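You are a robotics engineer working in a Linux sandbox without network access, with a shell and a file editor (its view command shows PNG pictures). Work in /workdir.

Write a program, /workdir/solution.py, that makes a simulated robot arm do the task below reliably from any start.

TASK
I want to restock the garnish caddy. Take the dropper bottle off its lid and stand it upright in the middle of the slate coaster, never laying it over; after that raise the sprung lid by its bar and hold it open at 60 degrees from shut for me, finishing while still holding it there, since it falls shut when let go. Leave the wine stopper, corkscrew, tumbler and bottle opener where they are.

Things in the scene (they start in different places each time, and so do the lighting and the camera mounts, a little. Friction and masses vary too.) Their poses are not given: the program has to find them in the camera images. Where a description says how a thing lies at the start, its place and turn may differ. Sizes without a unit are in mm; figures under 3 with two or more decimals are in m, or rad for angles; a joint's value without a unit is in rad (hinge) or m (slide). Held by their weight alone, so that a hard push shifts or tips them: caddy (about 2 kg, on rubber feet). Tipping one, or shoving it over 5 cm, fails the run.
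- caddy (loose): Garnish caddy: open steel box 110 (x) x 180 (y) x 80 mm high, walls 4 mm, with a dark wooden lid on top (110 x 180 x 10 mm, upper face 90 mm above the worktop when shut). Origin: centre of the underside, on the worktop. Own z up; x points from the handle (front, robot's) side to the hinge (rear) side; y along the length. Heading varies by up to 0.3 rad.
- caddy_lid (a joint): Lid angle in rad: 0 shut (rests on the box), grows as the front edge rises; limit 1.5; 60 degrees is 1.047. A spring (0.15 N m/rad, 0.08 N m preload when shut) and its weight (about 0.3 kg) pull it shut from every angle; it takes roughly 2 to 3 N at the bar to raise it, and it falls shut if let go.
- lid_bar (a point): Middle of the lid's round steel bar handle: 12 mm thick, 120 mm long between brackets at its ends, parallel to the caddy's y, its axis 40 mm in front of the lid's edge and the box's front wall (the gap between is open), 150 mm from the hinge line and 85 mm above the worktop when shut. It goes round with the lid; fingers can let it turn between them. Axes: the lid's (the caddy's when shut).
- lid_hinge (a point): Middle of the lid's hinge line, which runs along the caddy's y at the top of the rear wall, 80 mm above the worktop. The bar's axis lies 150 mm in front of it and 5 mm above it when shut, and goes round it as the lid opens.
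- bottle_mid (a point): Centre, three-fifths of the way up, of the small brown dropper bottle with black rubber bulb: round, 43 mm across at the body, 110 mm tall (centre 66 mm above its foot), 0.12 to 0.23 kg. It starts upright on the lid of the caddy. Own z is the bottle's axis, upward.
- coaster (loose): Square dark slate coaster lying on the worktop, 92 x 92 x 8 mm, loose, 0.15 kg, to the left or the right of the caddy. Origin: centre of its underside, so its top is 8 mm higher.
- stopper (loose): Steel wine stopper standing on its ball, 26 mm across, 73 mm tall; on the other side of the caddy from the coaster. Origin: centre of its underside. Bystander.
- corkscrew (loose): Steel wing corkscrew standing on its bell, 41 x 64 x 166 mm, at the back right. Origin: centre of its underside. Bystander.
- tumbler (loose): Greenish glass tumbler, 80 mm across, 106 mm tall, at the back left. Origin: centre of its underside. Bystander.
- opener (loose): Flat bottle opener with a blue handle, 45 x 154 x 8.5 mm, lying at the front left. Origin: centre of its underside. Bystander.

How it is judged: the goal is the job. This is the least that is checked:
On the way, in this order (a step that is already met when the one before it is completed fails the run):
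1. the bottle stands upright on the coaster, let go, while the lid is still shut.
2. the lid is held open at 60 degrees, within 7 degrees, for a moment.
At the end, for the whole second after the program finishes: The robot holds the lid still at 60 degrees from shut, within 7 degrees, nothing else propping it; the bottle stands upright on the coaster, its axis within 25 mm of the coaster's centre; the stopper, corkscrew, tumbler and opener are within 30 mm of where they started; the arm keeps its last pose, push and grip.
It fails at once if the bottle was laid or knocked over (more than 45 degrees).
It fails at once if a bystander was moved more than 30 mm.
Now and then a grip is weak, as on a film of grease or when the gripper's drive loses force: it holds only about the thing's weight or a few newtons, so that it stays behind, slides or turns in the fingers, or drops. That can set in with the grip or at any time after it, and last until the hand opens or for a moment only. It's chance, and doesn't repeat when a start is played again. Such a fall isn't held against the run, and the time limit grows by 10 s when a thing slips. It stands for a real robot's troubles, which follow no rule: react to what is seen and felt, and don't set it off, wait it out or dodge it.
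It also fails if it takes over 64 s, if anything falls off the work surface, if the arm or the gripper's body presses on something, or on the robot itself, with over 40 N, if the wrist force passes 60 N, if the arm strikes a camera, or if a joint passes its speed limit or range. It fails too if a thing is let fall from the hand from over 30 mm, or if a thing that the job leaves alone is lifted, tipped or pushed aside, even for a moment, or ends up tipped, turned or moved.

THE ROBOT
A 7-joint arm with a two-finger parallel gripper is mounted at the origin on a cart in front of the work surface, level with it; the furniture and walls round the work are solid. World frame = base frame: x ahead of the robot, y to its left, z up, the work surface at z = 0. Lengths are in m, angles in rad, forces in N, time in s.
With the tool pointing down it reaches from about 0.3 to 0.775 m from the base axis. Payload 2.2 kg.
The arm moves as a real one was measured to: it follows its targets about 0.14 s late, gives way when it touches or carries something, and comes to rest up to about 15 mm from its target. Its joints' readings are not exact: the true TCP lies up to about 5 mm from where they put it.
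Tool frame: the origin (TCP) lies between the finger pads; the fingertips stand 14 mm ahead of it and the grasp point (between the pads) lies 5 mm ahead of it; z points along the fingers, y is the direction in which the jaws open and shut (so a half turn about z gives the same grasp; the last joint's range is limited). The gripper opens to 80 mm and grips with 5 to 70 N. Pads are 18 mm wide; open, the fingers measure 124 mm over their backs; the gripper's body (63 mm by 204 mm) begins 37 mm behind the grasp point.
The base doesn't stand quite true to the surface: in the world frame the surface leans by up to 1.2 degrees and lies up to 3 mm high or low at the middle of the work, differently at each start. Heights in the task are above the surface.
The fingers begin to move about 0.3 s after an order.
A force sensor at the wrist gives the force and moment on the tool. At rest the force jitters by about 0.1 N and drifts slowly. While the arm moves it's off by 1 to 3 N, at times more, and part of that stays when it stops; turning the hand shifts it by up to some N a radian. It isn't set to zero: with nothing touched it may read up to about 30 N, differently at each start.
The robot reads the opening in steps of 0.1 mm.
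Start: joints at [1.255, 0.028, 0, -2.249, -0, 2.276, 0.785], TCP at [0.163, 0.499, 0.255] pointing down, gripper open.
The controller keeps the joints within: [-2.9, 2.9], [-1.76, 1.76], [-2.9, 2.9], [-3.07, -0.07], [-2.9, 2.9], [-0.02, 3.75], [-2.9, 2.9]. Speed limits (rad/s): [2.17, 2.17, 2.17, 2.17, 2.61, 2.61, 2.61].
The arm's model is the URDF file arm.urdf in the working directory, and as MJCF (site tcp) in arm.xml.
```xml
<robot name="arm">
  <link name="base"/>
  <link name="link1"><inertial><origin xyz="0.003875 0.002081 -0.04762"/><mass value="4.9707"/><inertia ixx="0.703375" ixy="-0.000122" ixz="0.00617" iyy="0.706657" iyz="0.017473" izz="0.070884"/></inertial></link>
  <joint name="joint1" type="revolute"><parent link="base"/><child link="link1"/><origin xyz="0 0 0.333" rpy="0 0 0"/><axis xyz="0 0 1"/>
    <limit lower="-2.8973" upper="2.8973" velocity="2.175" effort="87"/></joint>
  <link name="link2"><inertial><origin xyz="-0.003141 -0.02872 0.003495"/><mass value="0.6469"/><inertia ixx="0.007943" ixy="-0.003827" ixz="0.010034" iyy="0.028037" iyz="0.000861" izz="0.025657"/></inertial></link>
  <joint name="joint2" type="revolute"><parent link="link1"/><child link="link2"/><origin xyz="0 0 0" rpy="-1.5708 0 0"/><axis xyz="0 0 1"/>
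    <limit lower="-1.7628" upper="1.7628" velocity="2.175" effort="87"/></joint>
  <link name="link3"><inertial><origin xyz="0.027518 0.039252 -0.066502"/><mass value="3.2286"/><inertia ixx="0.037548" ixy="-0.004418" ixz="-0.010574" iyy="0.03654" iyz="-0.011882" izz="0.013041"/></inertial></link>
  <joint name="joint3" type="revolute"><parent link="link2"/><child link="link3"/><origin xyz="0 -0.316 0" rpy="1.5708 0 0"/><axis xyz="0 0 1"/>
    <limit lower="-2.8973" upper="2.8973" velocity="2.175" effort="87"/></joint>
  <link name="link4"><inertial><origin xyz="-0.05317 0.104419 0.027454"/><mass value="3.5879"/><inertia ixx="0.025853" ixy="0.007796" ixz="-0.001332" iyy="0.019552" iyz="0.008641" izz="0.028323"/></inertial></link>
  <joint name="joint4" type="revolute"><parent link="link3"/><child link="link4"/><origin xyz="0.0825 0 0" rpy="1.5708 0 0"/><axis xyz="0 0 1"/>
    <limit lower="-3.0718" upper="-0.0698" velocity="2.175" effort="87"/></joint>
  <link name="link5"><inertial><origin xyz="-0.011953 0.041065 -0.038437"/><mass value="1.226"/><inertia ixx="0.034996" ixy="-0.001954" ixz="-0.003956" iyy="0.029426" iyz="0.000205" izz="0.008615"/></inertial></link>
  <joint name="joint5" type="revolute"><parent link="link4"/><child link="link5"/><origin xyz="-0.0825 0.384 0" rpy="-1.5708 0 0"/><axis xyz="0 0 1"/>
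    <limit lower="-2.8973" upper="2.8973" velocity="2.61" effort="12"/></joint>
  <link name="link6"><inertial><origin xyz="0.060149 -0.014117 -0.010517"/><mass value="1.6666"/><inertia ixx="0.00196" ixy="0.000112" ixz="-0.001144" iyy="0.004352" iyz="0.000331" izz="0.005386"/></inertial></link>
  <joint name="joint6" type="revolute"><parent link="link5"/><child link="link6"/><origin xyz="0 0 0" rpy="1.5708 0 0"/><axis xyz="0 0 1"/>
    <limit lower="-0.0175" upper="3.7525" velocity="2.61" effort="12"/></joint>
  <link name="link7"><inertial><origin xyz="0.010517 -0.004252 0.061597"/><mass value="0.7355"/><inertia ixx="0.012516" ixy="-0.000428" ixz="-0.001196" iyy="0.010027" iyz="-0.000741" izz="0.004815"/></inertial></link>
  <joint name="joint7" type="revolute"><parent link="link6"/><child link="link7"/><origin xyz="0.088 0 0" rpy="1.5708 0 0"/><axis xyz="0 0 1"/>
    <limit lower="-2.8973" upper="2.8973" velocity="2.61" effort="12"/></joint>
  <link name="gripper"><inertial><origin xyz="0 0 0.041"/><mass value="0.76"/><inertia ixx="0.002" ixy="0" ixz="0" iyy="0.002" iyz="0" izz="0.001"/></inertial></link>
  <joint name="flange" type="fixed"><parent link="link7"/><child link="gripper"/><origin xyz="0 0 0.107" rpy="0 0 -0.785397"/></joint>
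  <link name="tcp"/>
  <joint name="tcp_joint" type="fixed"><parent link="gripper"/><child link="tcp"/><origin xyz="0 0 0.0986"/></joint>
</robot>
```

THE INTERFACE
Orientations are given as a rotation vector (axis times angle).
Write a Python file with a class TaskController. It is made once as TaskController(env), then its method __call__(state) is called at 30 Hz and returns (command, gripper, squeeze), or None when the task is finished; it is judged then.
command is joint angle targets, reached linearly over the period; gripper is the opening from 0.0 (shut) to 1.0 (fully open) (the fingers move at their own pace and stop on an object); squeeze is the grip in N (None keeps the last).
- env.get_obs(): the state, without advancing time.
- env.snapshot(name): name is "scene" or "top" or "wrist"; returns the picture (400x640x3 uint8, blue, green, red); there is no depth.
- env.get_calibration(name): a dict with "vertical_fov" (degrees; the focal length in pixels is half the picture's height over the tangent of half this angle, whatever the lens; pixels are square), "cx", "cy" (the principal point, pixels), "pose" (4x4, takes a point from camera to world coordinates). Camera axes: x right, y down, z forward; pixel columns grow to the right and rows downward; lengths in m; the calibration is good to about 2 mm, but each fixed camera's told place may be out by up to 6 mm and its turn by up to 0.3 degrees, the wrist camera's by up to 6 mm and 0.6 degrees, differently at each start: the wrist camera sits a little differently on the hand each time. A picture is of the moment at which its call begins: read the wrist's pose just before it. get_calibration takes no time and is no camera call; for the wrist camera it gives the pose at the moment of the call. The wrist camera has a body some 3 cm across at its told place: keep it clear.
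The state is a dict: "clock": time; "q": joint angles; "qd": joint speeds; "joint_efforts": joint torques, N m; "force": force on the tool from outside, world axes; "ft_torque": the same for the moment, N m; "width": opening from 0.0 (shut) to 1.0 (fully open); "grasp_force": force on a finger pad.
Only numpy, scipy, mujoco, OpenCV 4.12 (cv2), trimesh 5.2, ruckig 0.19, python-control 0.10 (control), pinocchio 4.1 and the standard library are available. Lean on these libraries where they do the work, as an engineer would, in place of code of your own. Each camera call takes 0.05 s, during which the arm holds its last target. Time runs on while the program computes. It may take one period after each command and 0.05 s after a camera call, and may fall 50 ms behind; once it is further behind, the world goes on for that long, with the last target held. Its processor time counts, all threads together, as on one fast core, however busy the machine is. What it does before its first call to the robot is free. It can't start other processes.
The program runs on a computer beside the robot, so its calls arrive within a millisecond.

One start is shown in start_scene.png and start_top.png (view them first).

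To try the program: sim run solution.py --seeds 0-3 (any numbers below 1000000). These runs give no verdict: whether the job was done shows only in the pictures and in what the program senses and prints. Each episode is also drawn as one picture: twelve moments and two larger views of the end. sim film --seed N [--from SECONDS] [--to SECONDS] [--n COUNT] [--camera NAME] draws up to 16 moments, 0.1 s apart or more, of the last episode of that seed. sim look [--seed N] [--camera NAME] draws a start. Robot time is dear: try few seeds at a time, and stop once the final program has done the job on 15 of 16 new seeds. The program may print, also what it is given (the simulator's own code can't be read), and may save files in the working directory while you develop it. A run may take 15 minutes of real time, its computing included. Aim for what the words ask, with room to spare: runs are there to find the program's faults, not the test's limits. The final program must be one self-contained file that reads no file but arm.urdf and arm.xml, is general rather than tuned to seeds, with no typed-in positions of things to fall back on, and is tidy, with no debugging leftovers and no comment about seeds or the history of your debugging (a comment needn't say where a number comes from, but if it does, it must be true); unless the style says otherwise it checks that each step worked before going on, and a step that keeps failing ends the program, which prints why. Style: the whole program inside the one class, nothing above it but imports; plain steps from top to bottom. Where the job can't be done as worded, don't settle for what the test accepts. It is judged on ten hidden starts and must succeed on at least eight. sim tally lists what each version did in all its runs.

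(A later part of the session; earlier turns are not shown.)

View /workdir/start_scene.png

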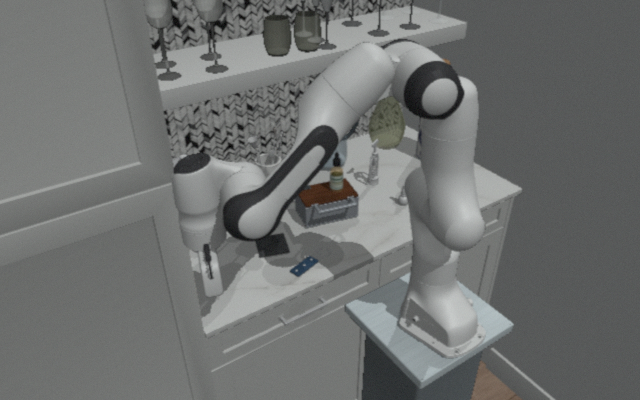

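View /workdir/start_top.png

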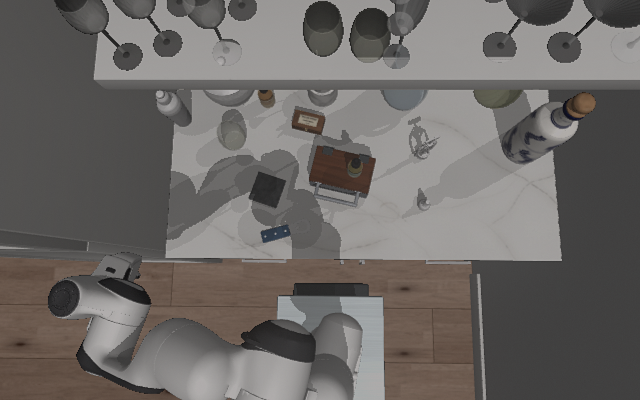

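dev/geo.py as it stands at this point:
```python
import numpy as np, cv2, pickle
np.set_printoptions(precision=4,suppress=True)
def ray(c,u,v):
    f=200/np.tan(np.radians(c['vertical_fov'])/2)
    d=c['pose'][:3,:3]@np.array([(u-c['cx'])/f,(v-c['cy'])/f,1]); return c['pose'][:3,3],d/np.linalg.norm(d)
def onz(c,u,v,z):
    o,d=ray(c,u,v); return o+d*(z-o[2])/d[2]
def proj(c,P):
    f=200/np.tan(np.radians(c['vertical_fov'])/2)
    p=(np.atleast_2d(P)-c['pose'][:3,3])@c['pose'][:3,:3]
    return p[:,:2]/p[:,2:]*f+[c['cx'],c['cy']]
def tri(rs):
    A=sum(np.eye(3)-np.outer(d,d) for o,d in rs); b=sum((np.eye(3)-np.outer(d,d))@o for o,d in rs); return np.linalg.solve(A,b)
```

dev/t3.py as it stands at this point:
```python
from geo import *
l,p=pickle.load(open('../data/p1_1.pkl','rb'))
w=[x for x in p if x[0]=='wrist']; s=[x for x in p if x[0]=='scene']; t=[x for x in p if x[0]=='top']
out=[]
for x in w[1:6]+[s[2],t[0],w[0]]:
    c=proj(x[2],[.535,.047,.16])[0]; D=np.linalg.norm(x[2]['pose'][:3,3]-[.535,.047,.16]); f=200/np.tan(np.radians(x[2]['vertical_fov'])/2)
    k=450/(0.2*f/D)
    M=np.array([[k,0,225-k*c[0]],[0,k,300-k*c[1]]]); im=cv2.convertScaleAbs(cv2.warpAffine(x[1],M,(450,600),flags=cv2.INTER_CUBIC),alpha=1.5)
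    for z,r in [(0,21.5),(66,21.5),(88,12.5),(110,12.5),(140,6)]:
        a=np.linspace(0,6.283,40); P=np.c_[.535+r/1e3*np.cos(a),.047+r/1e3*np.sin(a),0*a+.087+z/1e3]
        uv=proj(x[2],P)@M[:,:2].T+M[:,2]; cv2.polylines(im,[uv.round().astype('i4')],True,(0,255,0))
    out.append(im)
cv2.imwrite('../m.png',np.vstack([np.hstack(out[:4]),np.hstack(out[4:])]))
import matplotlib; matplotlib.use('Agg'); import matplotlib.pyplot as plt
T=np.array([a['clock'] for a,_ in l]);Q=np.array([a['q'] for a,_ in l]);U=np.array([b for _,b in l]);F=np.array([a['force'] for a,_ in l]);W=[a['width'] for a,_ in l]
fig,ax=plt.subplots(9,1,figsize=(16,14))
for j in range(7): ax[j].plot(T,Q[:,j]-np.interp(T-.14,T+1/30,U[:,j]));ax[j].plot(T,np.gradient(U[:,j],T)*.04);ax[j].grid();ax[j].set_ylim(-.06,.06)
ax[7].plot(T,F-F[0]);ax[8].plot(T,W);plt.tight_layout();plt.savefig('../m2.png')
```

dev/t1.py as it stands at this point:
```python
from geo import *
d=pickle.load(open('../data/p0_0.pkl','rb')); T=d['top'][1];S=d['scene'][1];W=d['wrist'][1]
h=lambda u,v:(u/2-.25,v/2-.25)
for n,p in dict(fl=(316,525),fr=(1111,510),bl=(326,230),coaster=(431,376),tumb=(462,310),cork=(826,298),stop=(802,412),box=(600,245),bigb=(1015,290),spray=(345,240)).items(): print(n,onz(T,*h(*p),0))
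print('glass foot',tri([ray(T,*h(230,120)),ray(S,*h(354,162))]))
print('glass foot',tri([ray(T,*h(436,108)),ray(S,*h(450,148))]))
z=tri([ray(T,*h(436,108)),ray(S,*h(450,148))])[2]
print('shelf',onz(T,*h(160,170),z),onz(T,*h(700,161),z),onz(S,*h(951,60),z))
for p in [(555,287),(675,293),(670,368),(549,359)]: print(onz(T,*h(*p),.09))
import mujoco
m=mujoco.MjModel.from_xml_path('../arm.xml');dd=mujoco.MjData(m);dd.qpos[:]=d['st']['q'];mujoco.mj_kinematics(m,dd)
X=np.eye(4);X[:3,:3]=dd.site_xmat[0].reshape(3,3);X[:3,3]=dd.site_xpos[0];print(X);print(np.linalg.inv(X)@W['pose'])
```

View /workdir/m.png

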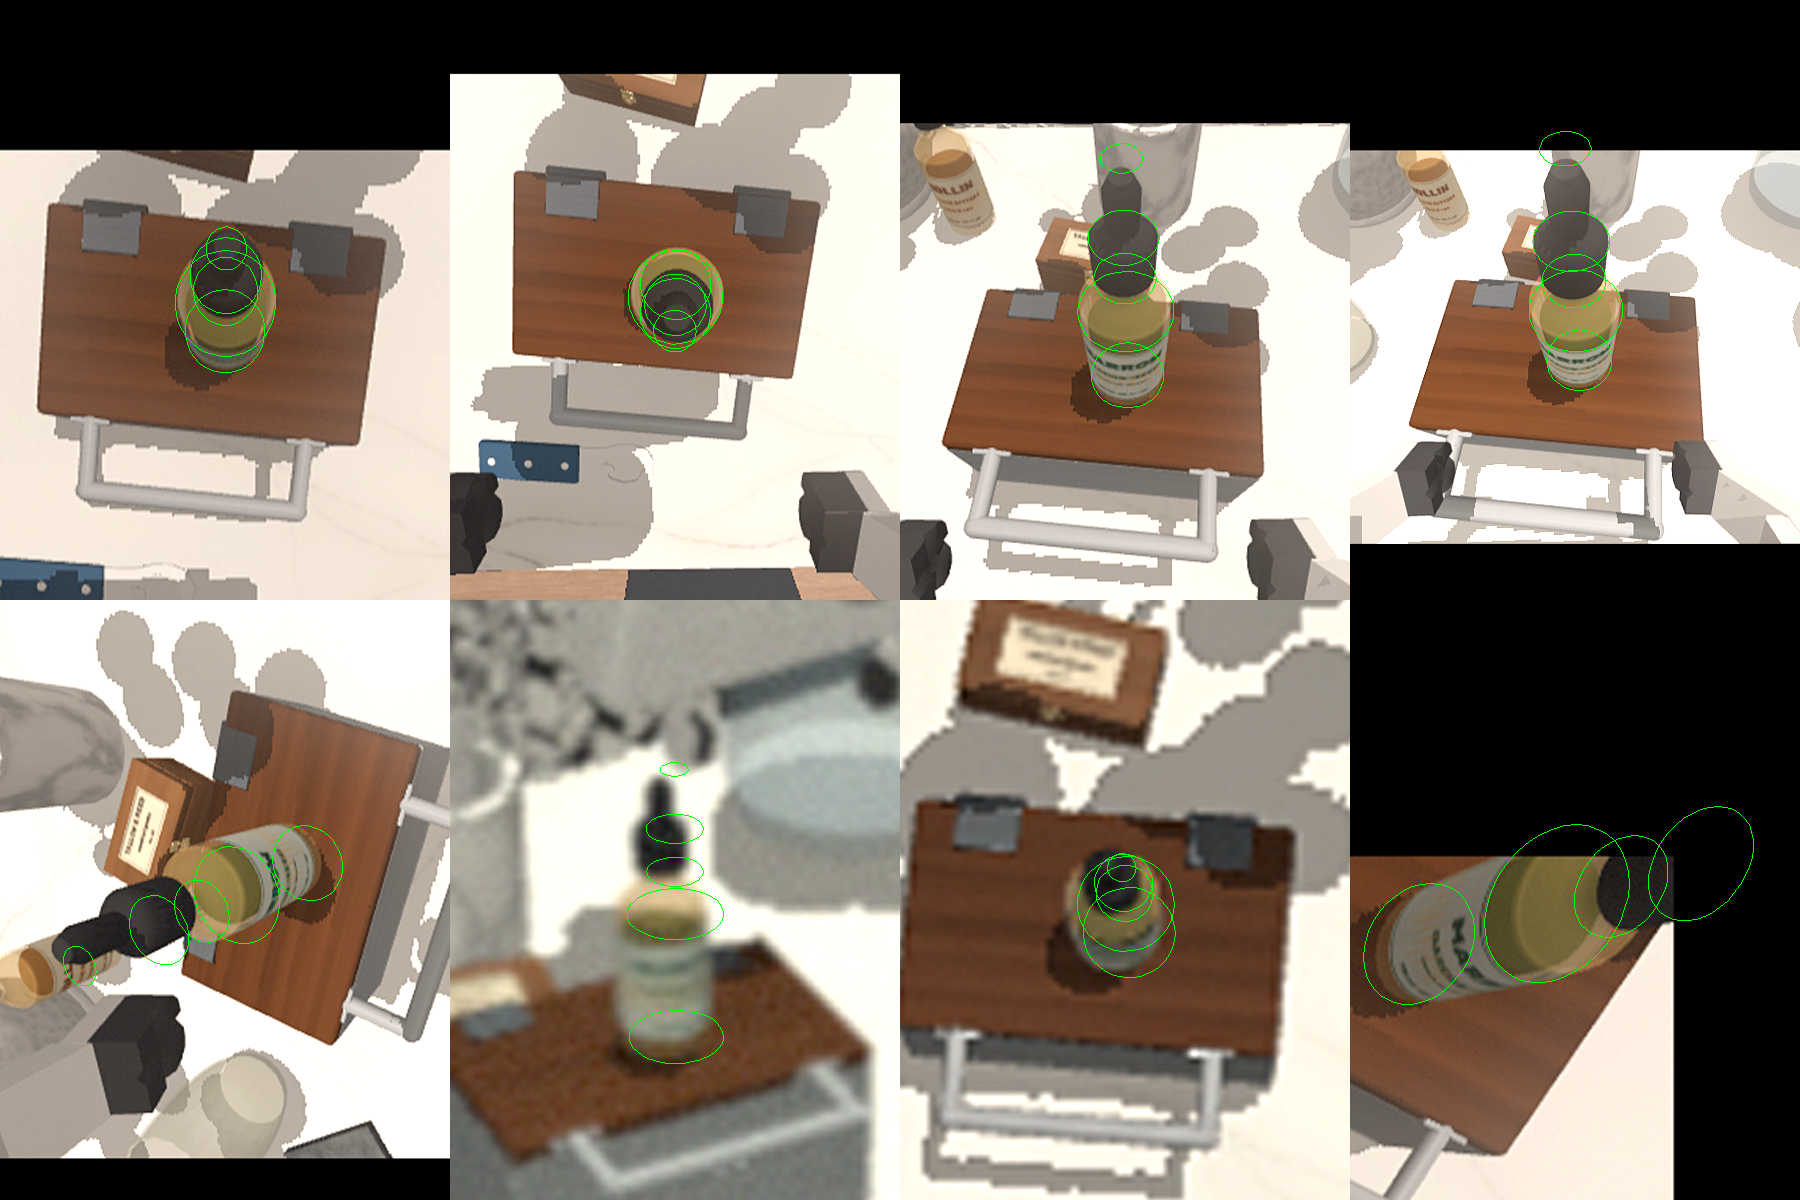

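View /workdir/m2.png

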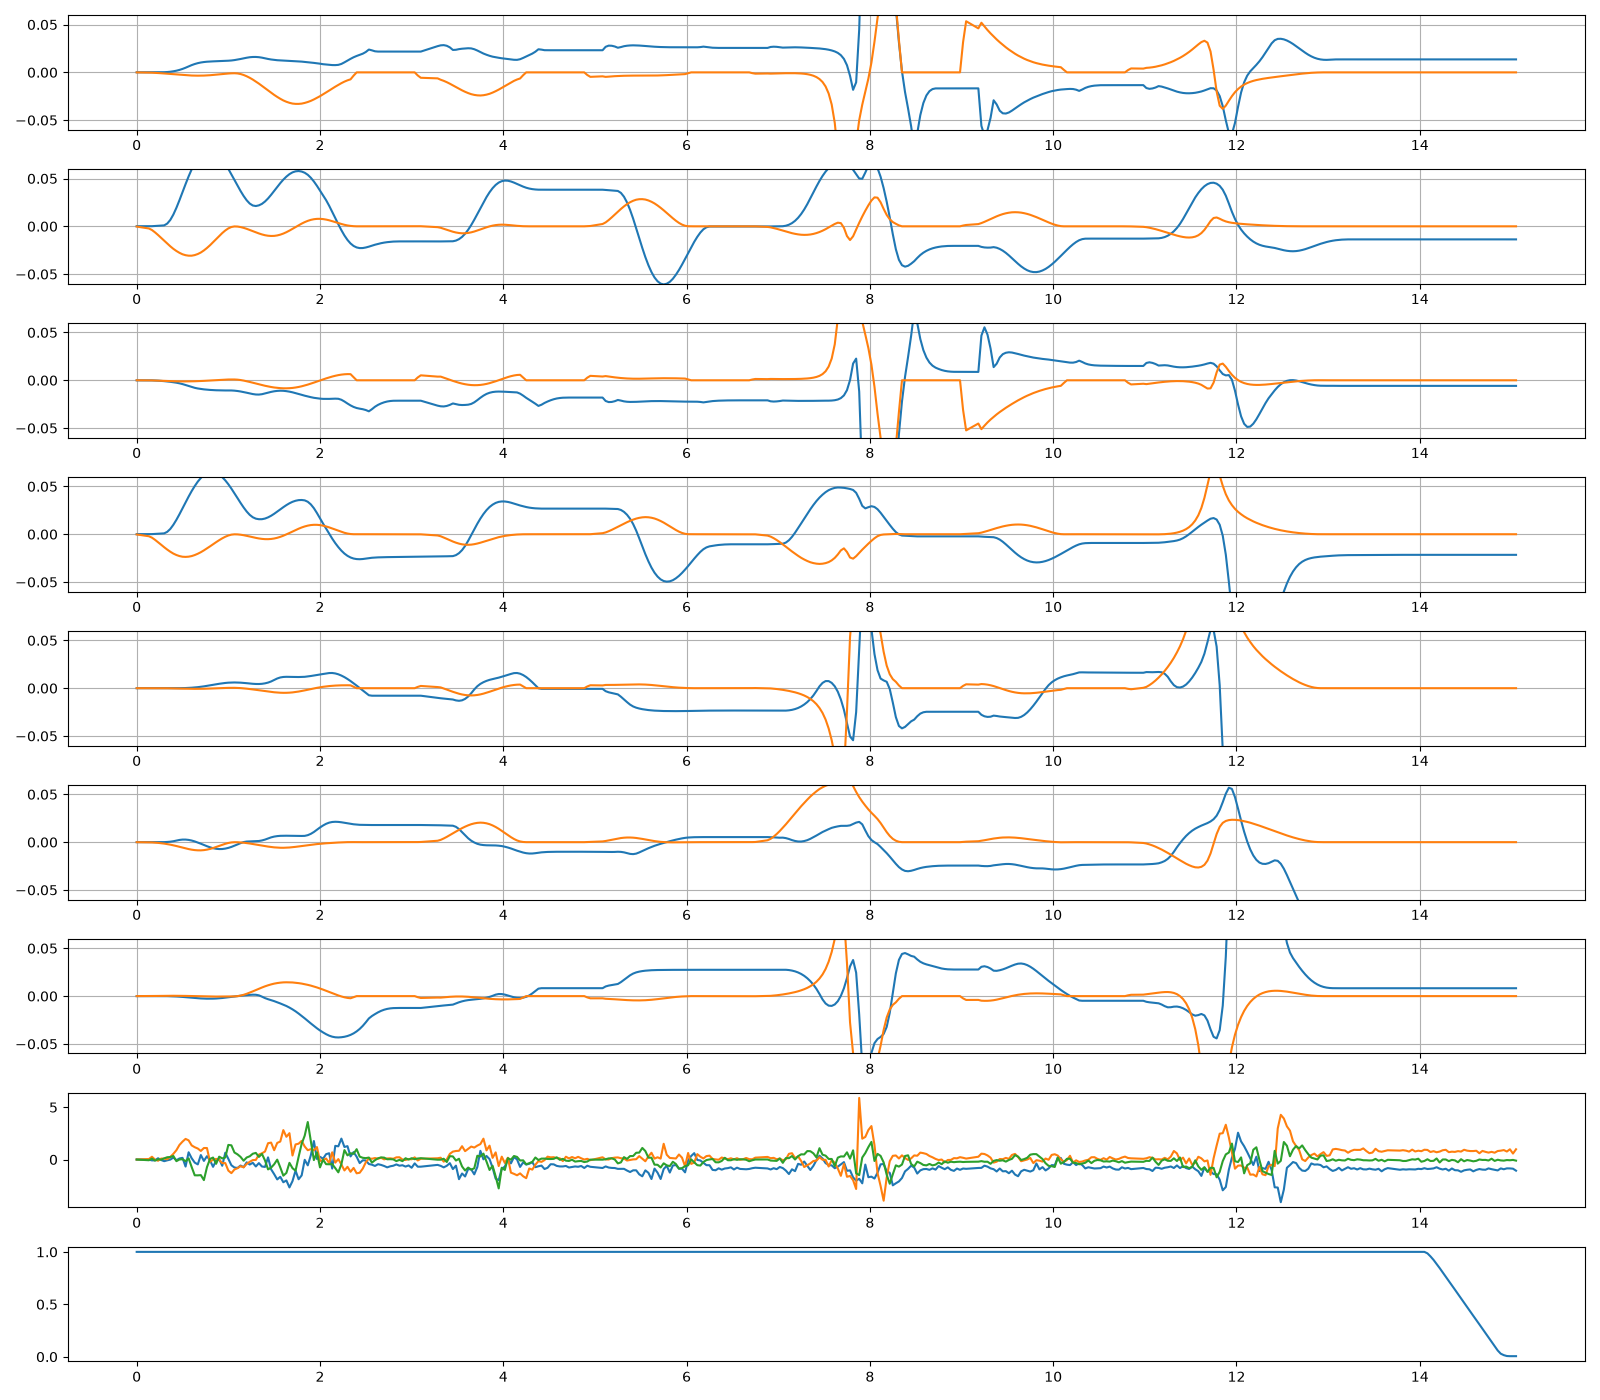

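```bash
cd /workdir; mkdir -p looks; time (for s in $(seq 10 57); do f=$(sim look --seed $s --camera top | sed 's/picture: //'); mv $f looks/top_$s.png; done; for s in $(seq 10 25); do f=$(sim look --seed $s --camera wrist | sed 's/picture: //'); mv $f looks/wrist_$s.png; done)
python3 -c "
import cv2,numpy as np,pickle
c=[cv2.imread(f'looks/top_{i}.png')[80:270,170:490] for i in range(10,58)]
cv2.imwrite('m.png',np.vstack([np.hstack(c[i:i+6]) for i in range(0,48,6)]))
c=[cv2.resize(cv2.convertScaleAbs(cv2.imread(f'looks/wrist_{i}.png')[250:400,90:540],alpha=1.6),None,fx=2,fy=2,interpolation=cv2.INTER_NEAREST) for i in range(10,20)]
cv2.imwrite('m2.png',np.vstack([np.hstack(c[i:i+2]) for i in range(0,10,2)]))
"
```

View /workdir/m.png

View /workdir/m2.png

```text

real	3m3.245s
user	0m2.200s
sys	0m0.512s
```

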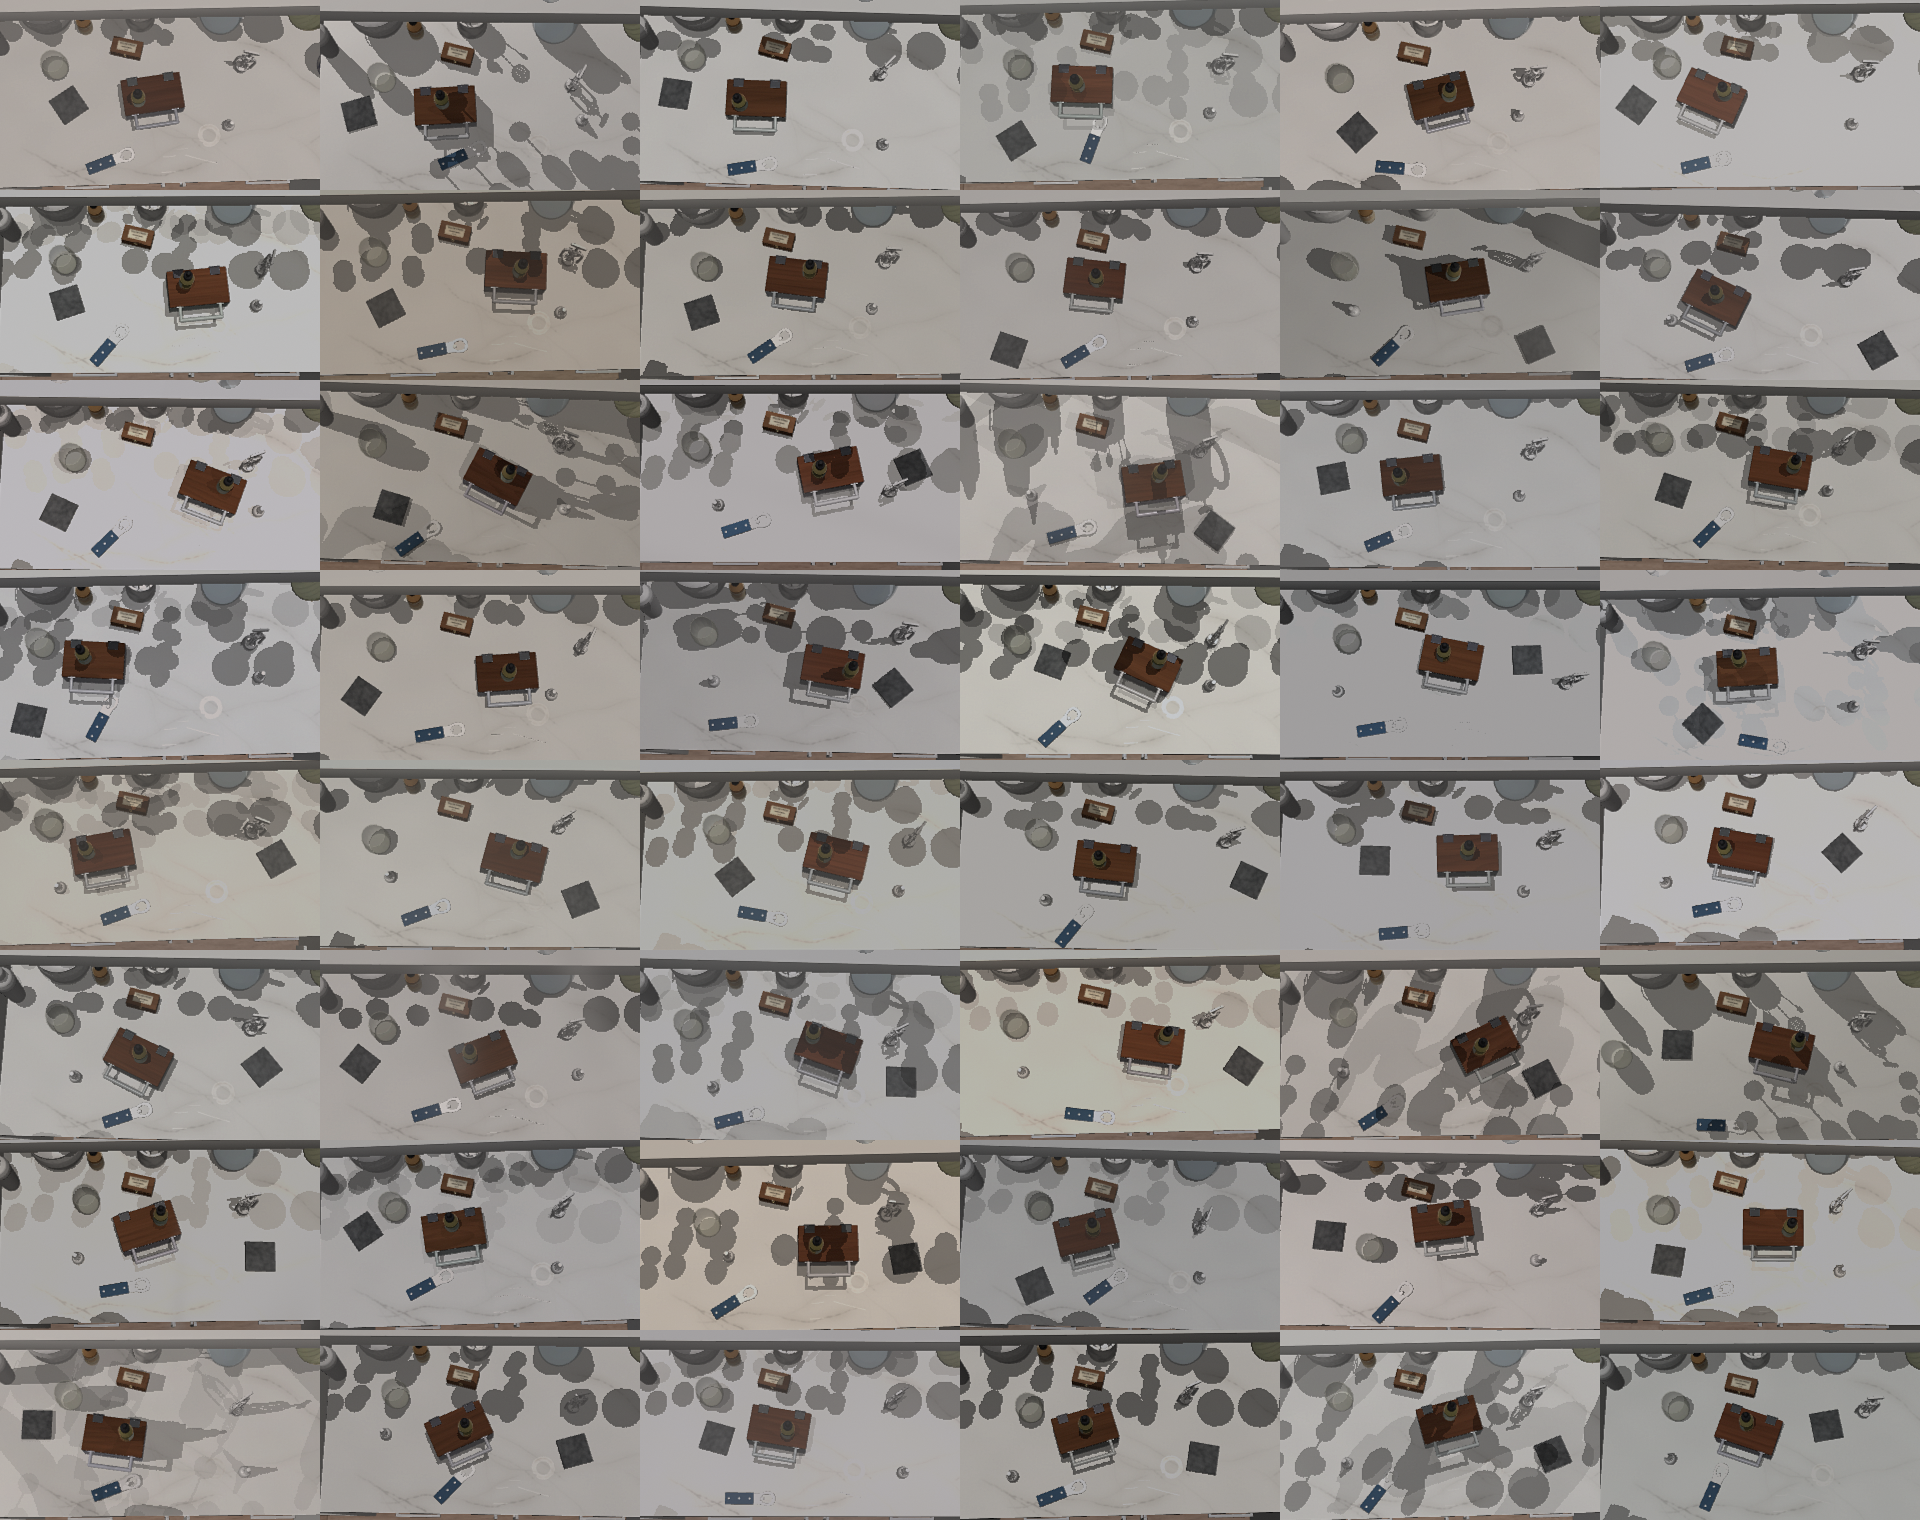

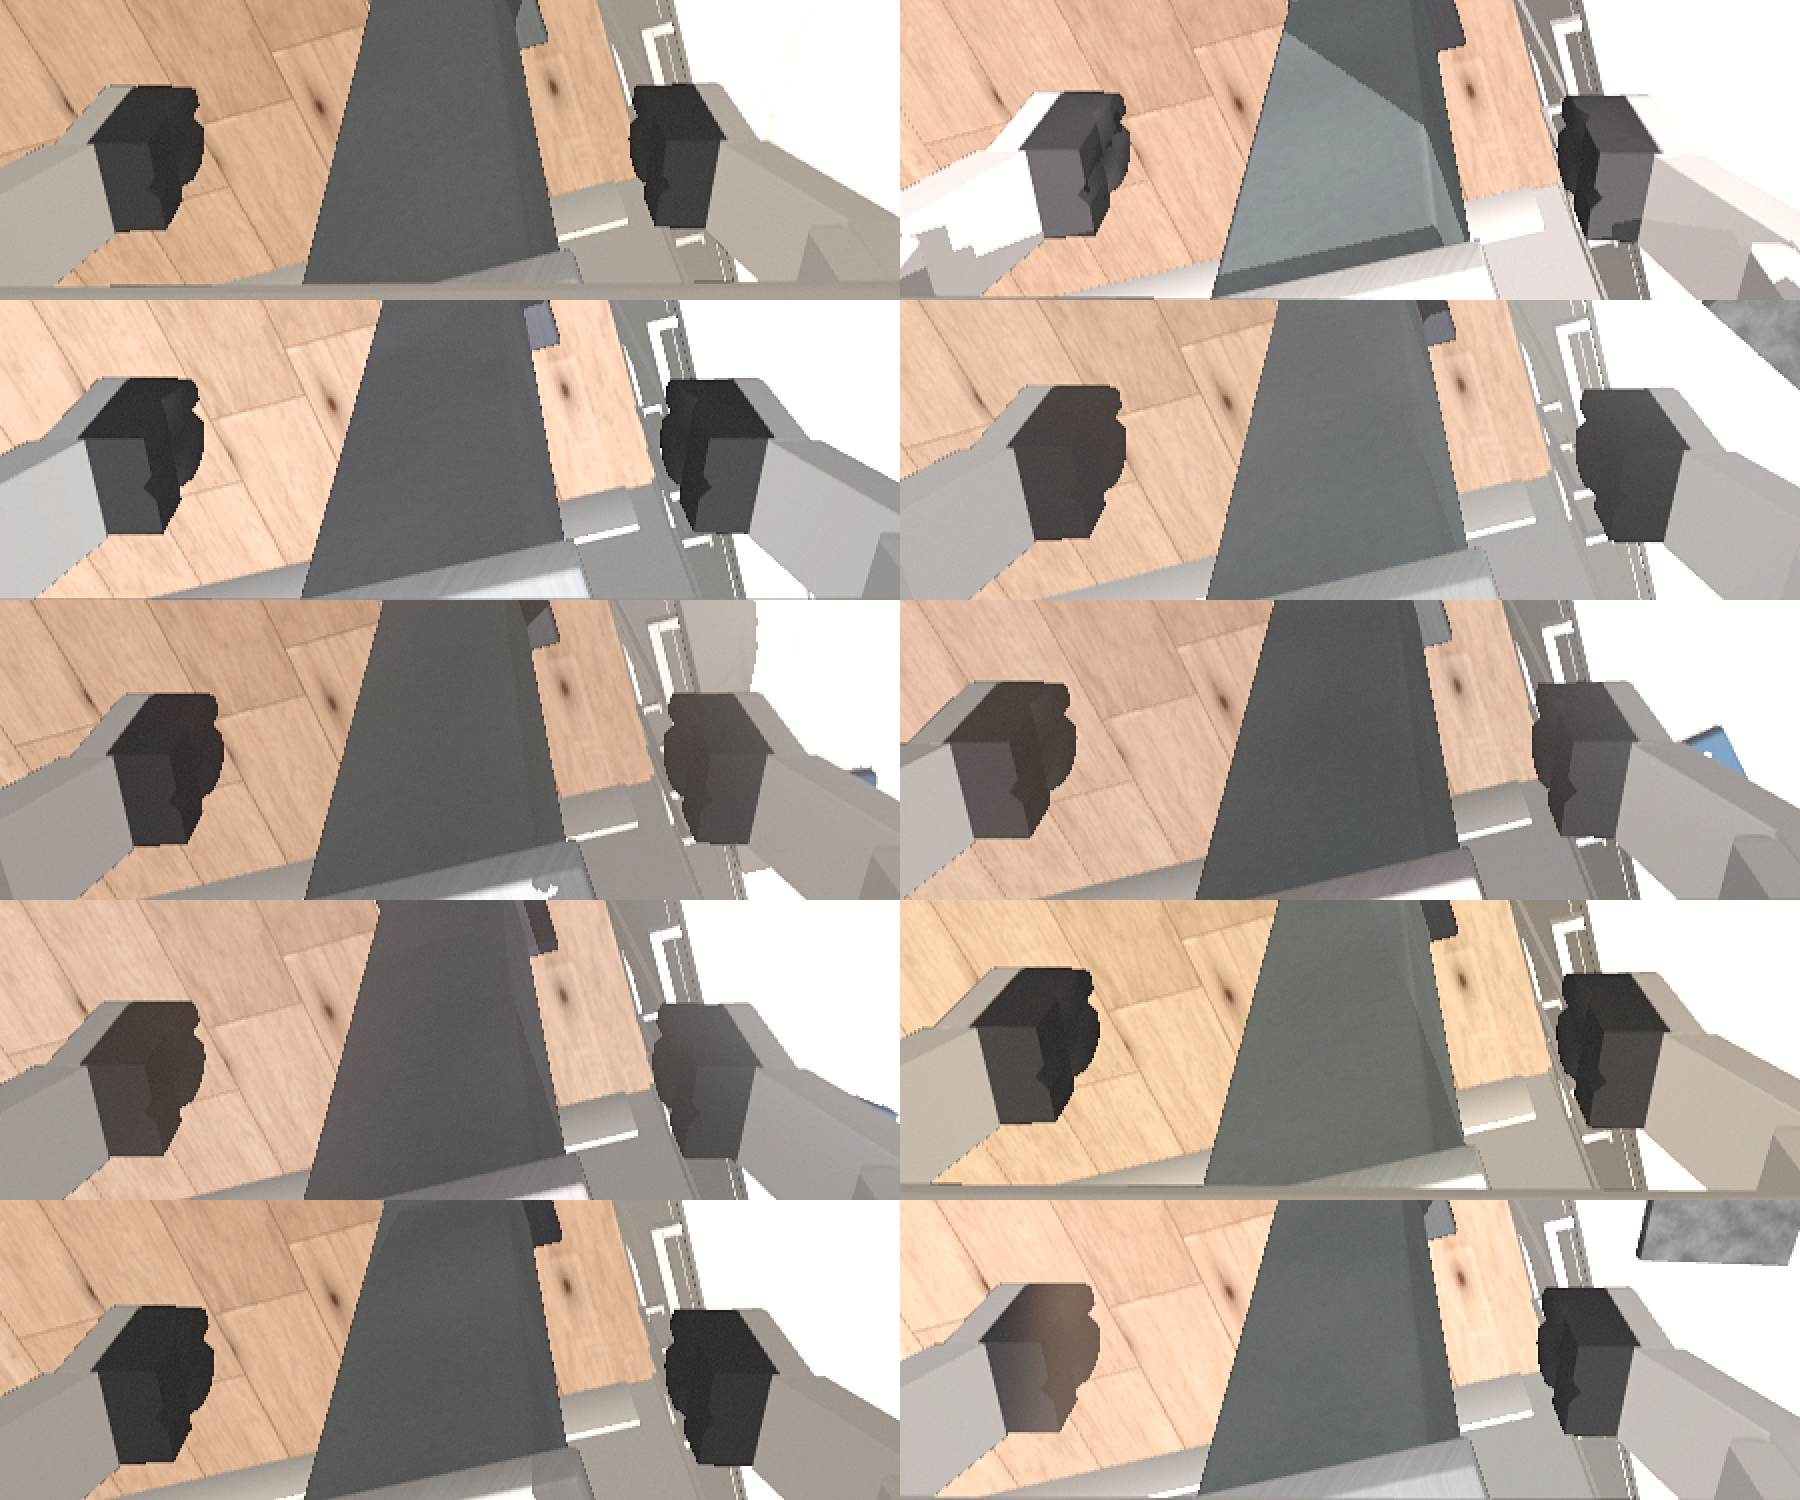

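```bash
cd /workdir/dev; cat > t4.py <<'E'
from geo import *
import mujoco
from scipy.spatial.transform import Rotation as Rot
l,p=pickle.load(open('../data/p1_1.pkl','rb'))
w=[x for x in p if x[0]=='wrist']
m=mujoco.MjModel.from_xml_path('../arm.xml');dd=mujoco.MjData(m)
def fk(q):
    dd.qpos[:]=q;mujoco.mj_kinematics(m,dd);X=np.eye(4);X[:3,:3]=dd.site_xmat[0].reshape(3,3);X[:3,3]=dd.site_xpos[0];return X
for x in w: print((np.linalg.inv(fk(x[3]))@x[2]['pose'])[:3,3])
z=lambda im,u:cv2.resize(cv2.convertScaleAbs(im[285:385,u:u+100],alpha=2.2),None,fx=8,fy=8,interpolation=cv2.INTER_NEAREST)
i11=cv2.imread('../looks/wrist_11.png')
cv2.imwrite('../m.png',np.vstack([np.hstack([z(w[3][1],105),z(w[3][1],390)]),np.hstack([z(w[6][1],245),z(i11,120)])]))
import matplotlib; matplotlib.use('Agg'); import matplotlib.pyplot as plt
T=np.array([a['clock'] for a,_ in l]);Q=np.array([a['q'] for a,_ in l]);U=np.array([b for _,b in l])
Ud=np.array([np.interp(T-.14,T+1/30,U[:,j]) for j in range(7)]).T
A=np.array([fk(q) for q in Q]);B=np.array([fk(q) for q in Ud])
fig,ax=plt.subplots(3,1,figsize=(16,9));n=T<11
ax[0].plot(T[n],(A-B)[n,:3,3]*1e3);ax[1].plot(T[n],np.gradient(B[:,:3,3],T,axis=0)[n]);ax[2].plot(T[n],Rot.from_matrix(A[:,:3,:3]@B[:,:3,:3].transpose(0,2,1)).as_rotvec()[n])
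[a.grid() for a in ax];plt.tight_layout();plt.savefig('../m2.png')
E
python3 t4.py
```

View /workdir/m.png

View /workdir/m2.png

```text
[ 0.07    0.0049 -0.0795]
[ 0.07    0.0049 -0.0795]
[ 0.07    0.0049 -0.0795]
[ 0.07    0.0049 -0.0795]
[ 0.07    0.0049 -0.0795]
[ 0.07    0.0049 -0.0795]
[ 0.07    0.0049 -0.0795]
```

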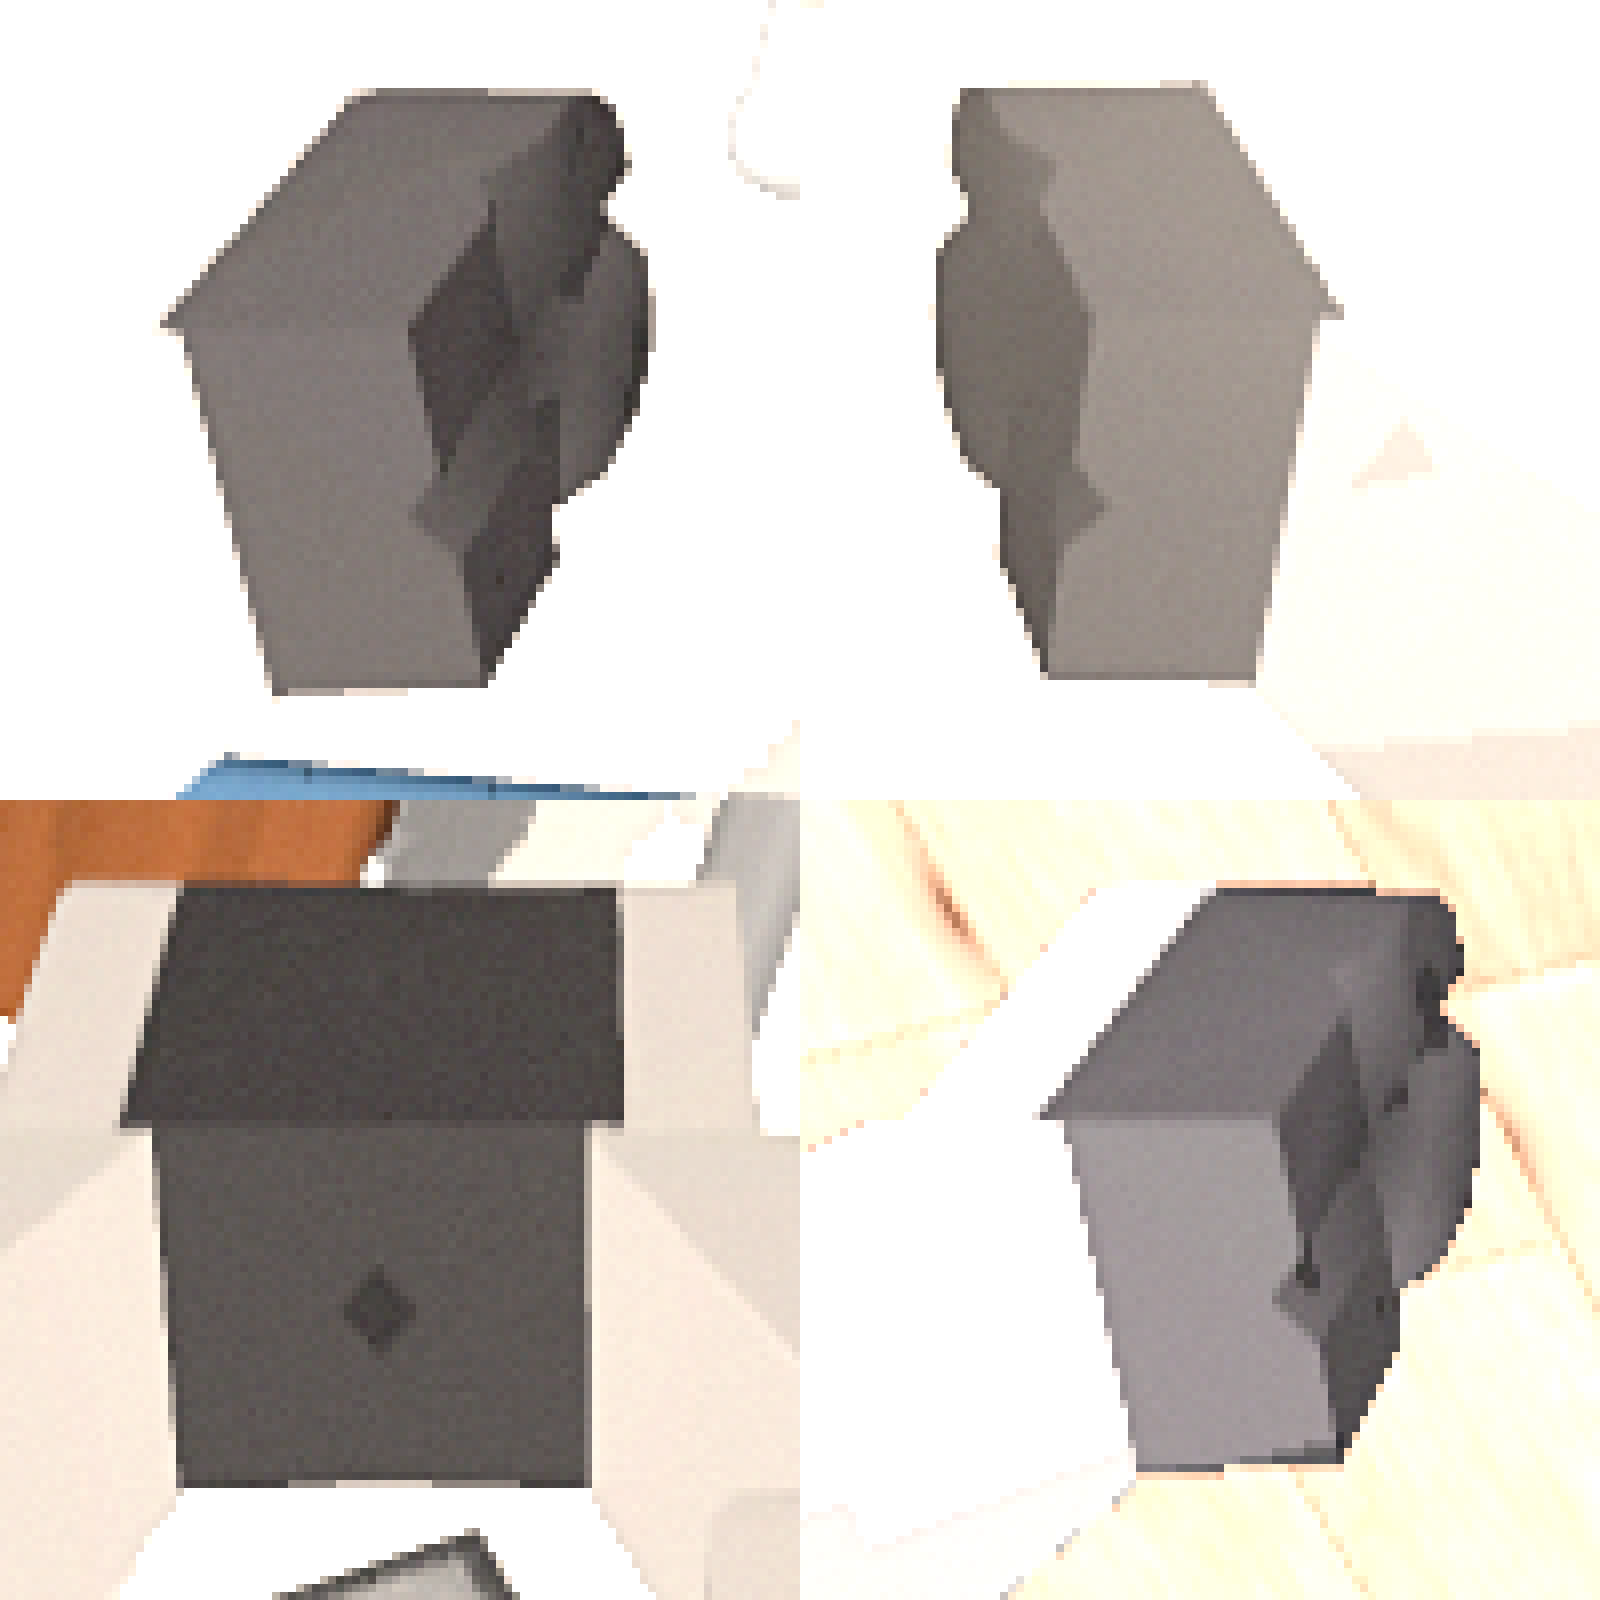

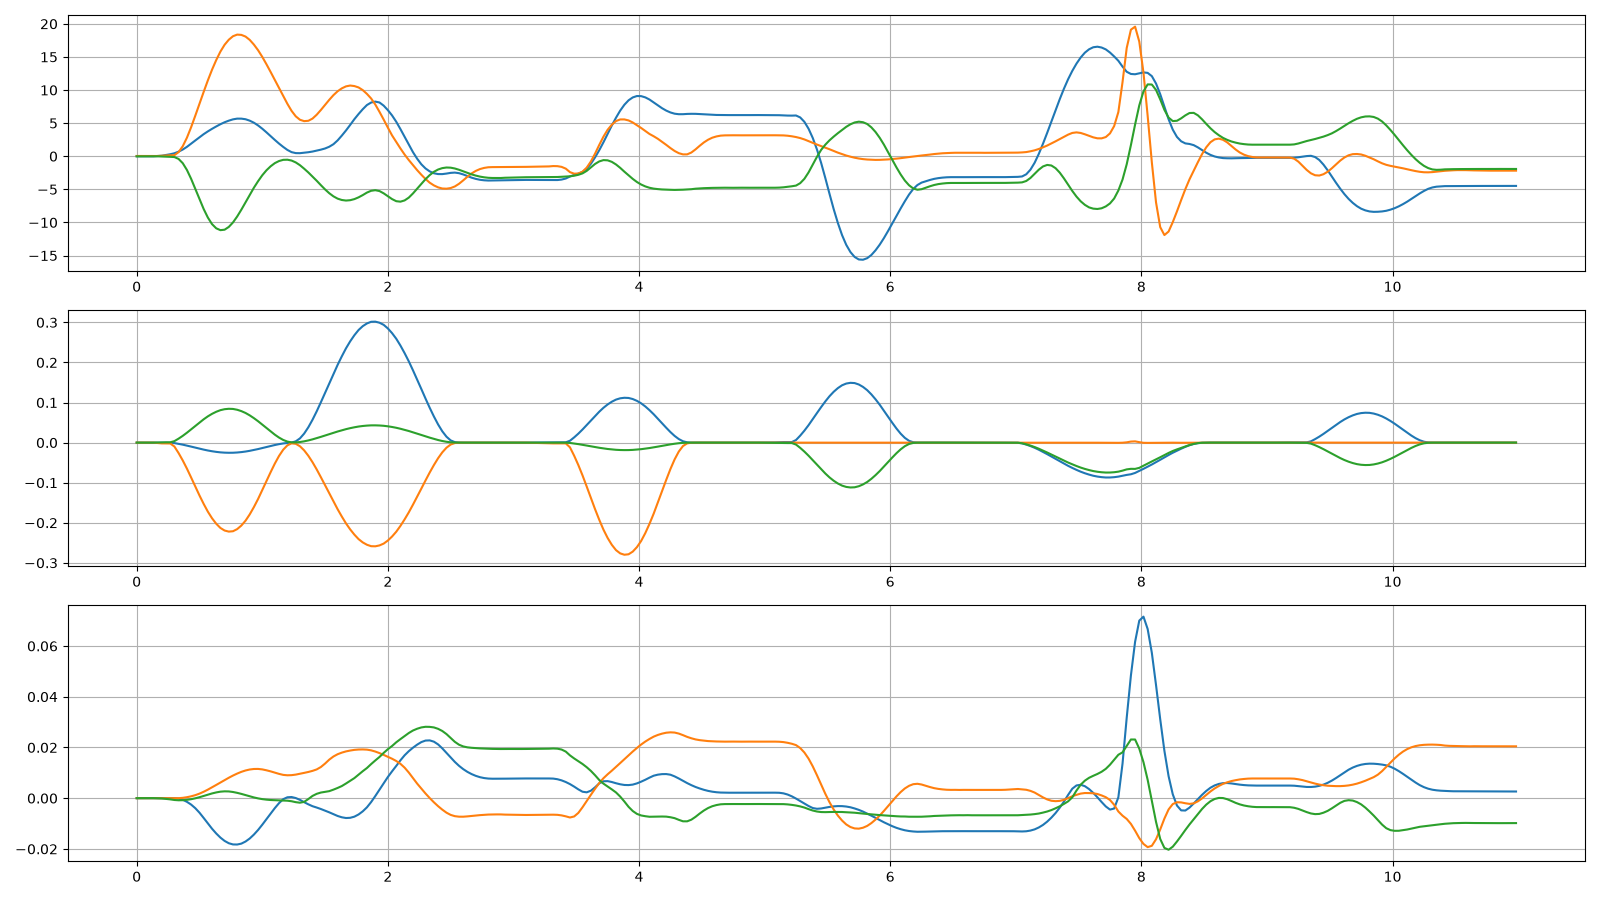

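```bash
cd /workdir/dev; cat > t5.py <<'E'
exec(open('t4.py').read().split('for x in w')[0])
from scipy.optimize import least_squares
c=dict(w[3][2]); M=np.linalg.inv(fk(w[3][3]))@c['pose']
L=[(148.5,296),(124.5,325.4),(127.4,325.4),(138.6,371.3),(155.8,325.4),(165.4,370.5)];R=[(440.4,295),(457.6,324),(454.3,324),(446.4,370),(426,324),(420.1,369.5)]
cl=[(180,886),(120,1127),(152,1127),(180,1486)];cr=[(622,886),(624,1127),(590,1127),(590,1486)]
f=lambda a:[(245+u/8-.5,285+(v-800)/8-.5) for u,v in a]
def res(x):
    X=M.copy();X[:3,3]+=x[:3]/1e3;X[:3,:3]=X[:3,:3]@Rot.from_rotvec([0,0,x[3]]).as_matrix();c['pose']=X
    hw,yo,yb,zb,yi=x[4:];r=[]
    for g,s,px in ((40,-1,L),(40,1,R),(l[-1][0]['width']*40,-1,f(cl)),(l[-1][0]['width']*40,1,f(cr))):
        P=np.array([[hw,g+yo,13.7],[hw,g+yo,zb],[hw,g+yb,zb],[-hw,g+yb,zb],[hw,g+yi,zb],[-hw,g+yi,zb]])*[1,s,1]/1e3
        r+=list((proj(c,P[:len(px)])-px).ravel())
    return r
s=least_squares(res,[0,0,0,0,9,9,8,-4,0]);print(s.x,np.round(s.fun,1))
E
python3 t5.py
```

```text
[ 2.4923  3.6548  6.4008  0.0044  8.6944  8.9566  7.8445 -0.247  -0.3791] [ 0.2  0.  -0.8  0.2  0.1  0.2  0.6 -0.4 -0.2  0.1  0.2  0.3 -0.2 -0.1
  0.4  0.3 -0.1  0.3 -0.  -0.3  0.1  0.4 -0.1  0.3  0.1  0.3  0.  -0.3
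 -0.2 -0.3 -0.1  0.1 -0.4  0.1 -0.3 -0.5  0.2 -0.5  0.4 -0.1]
```

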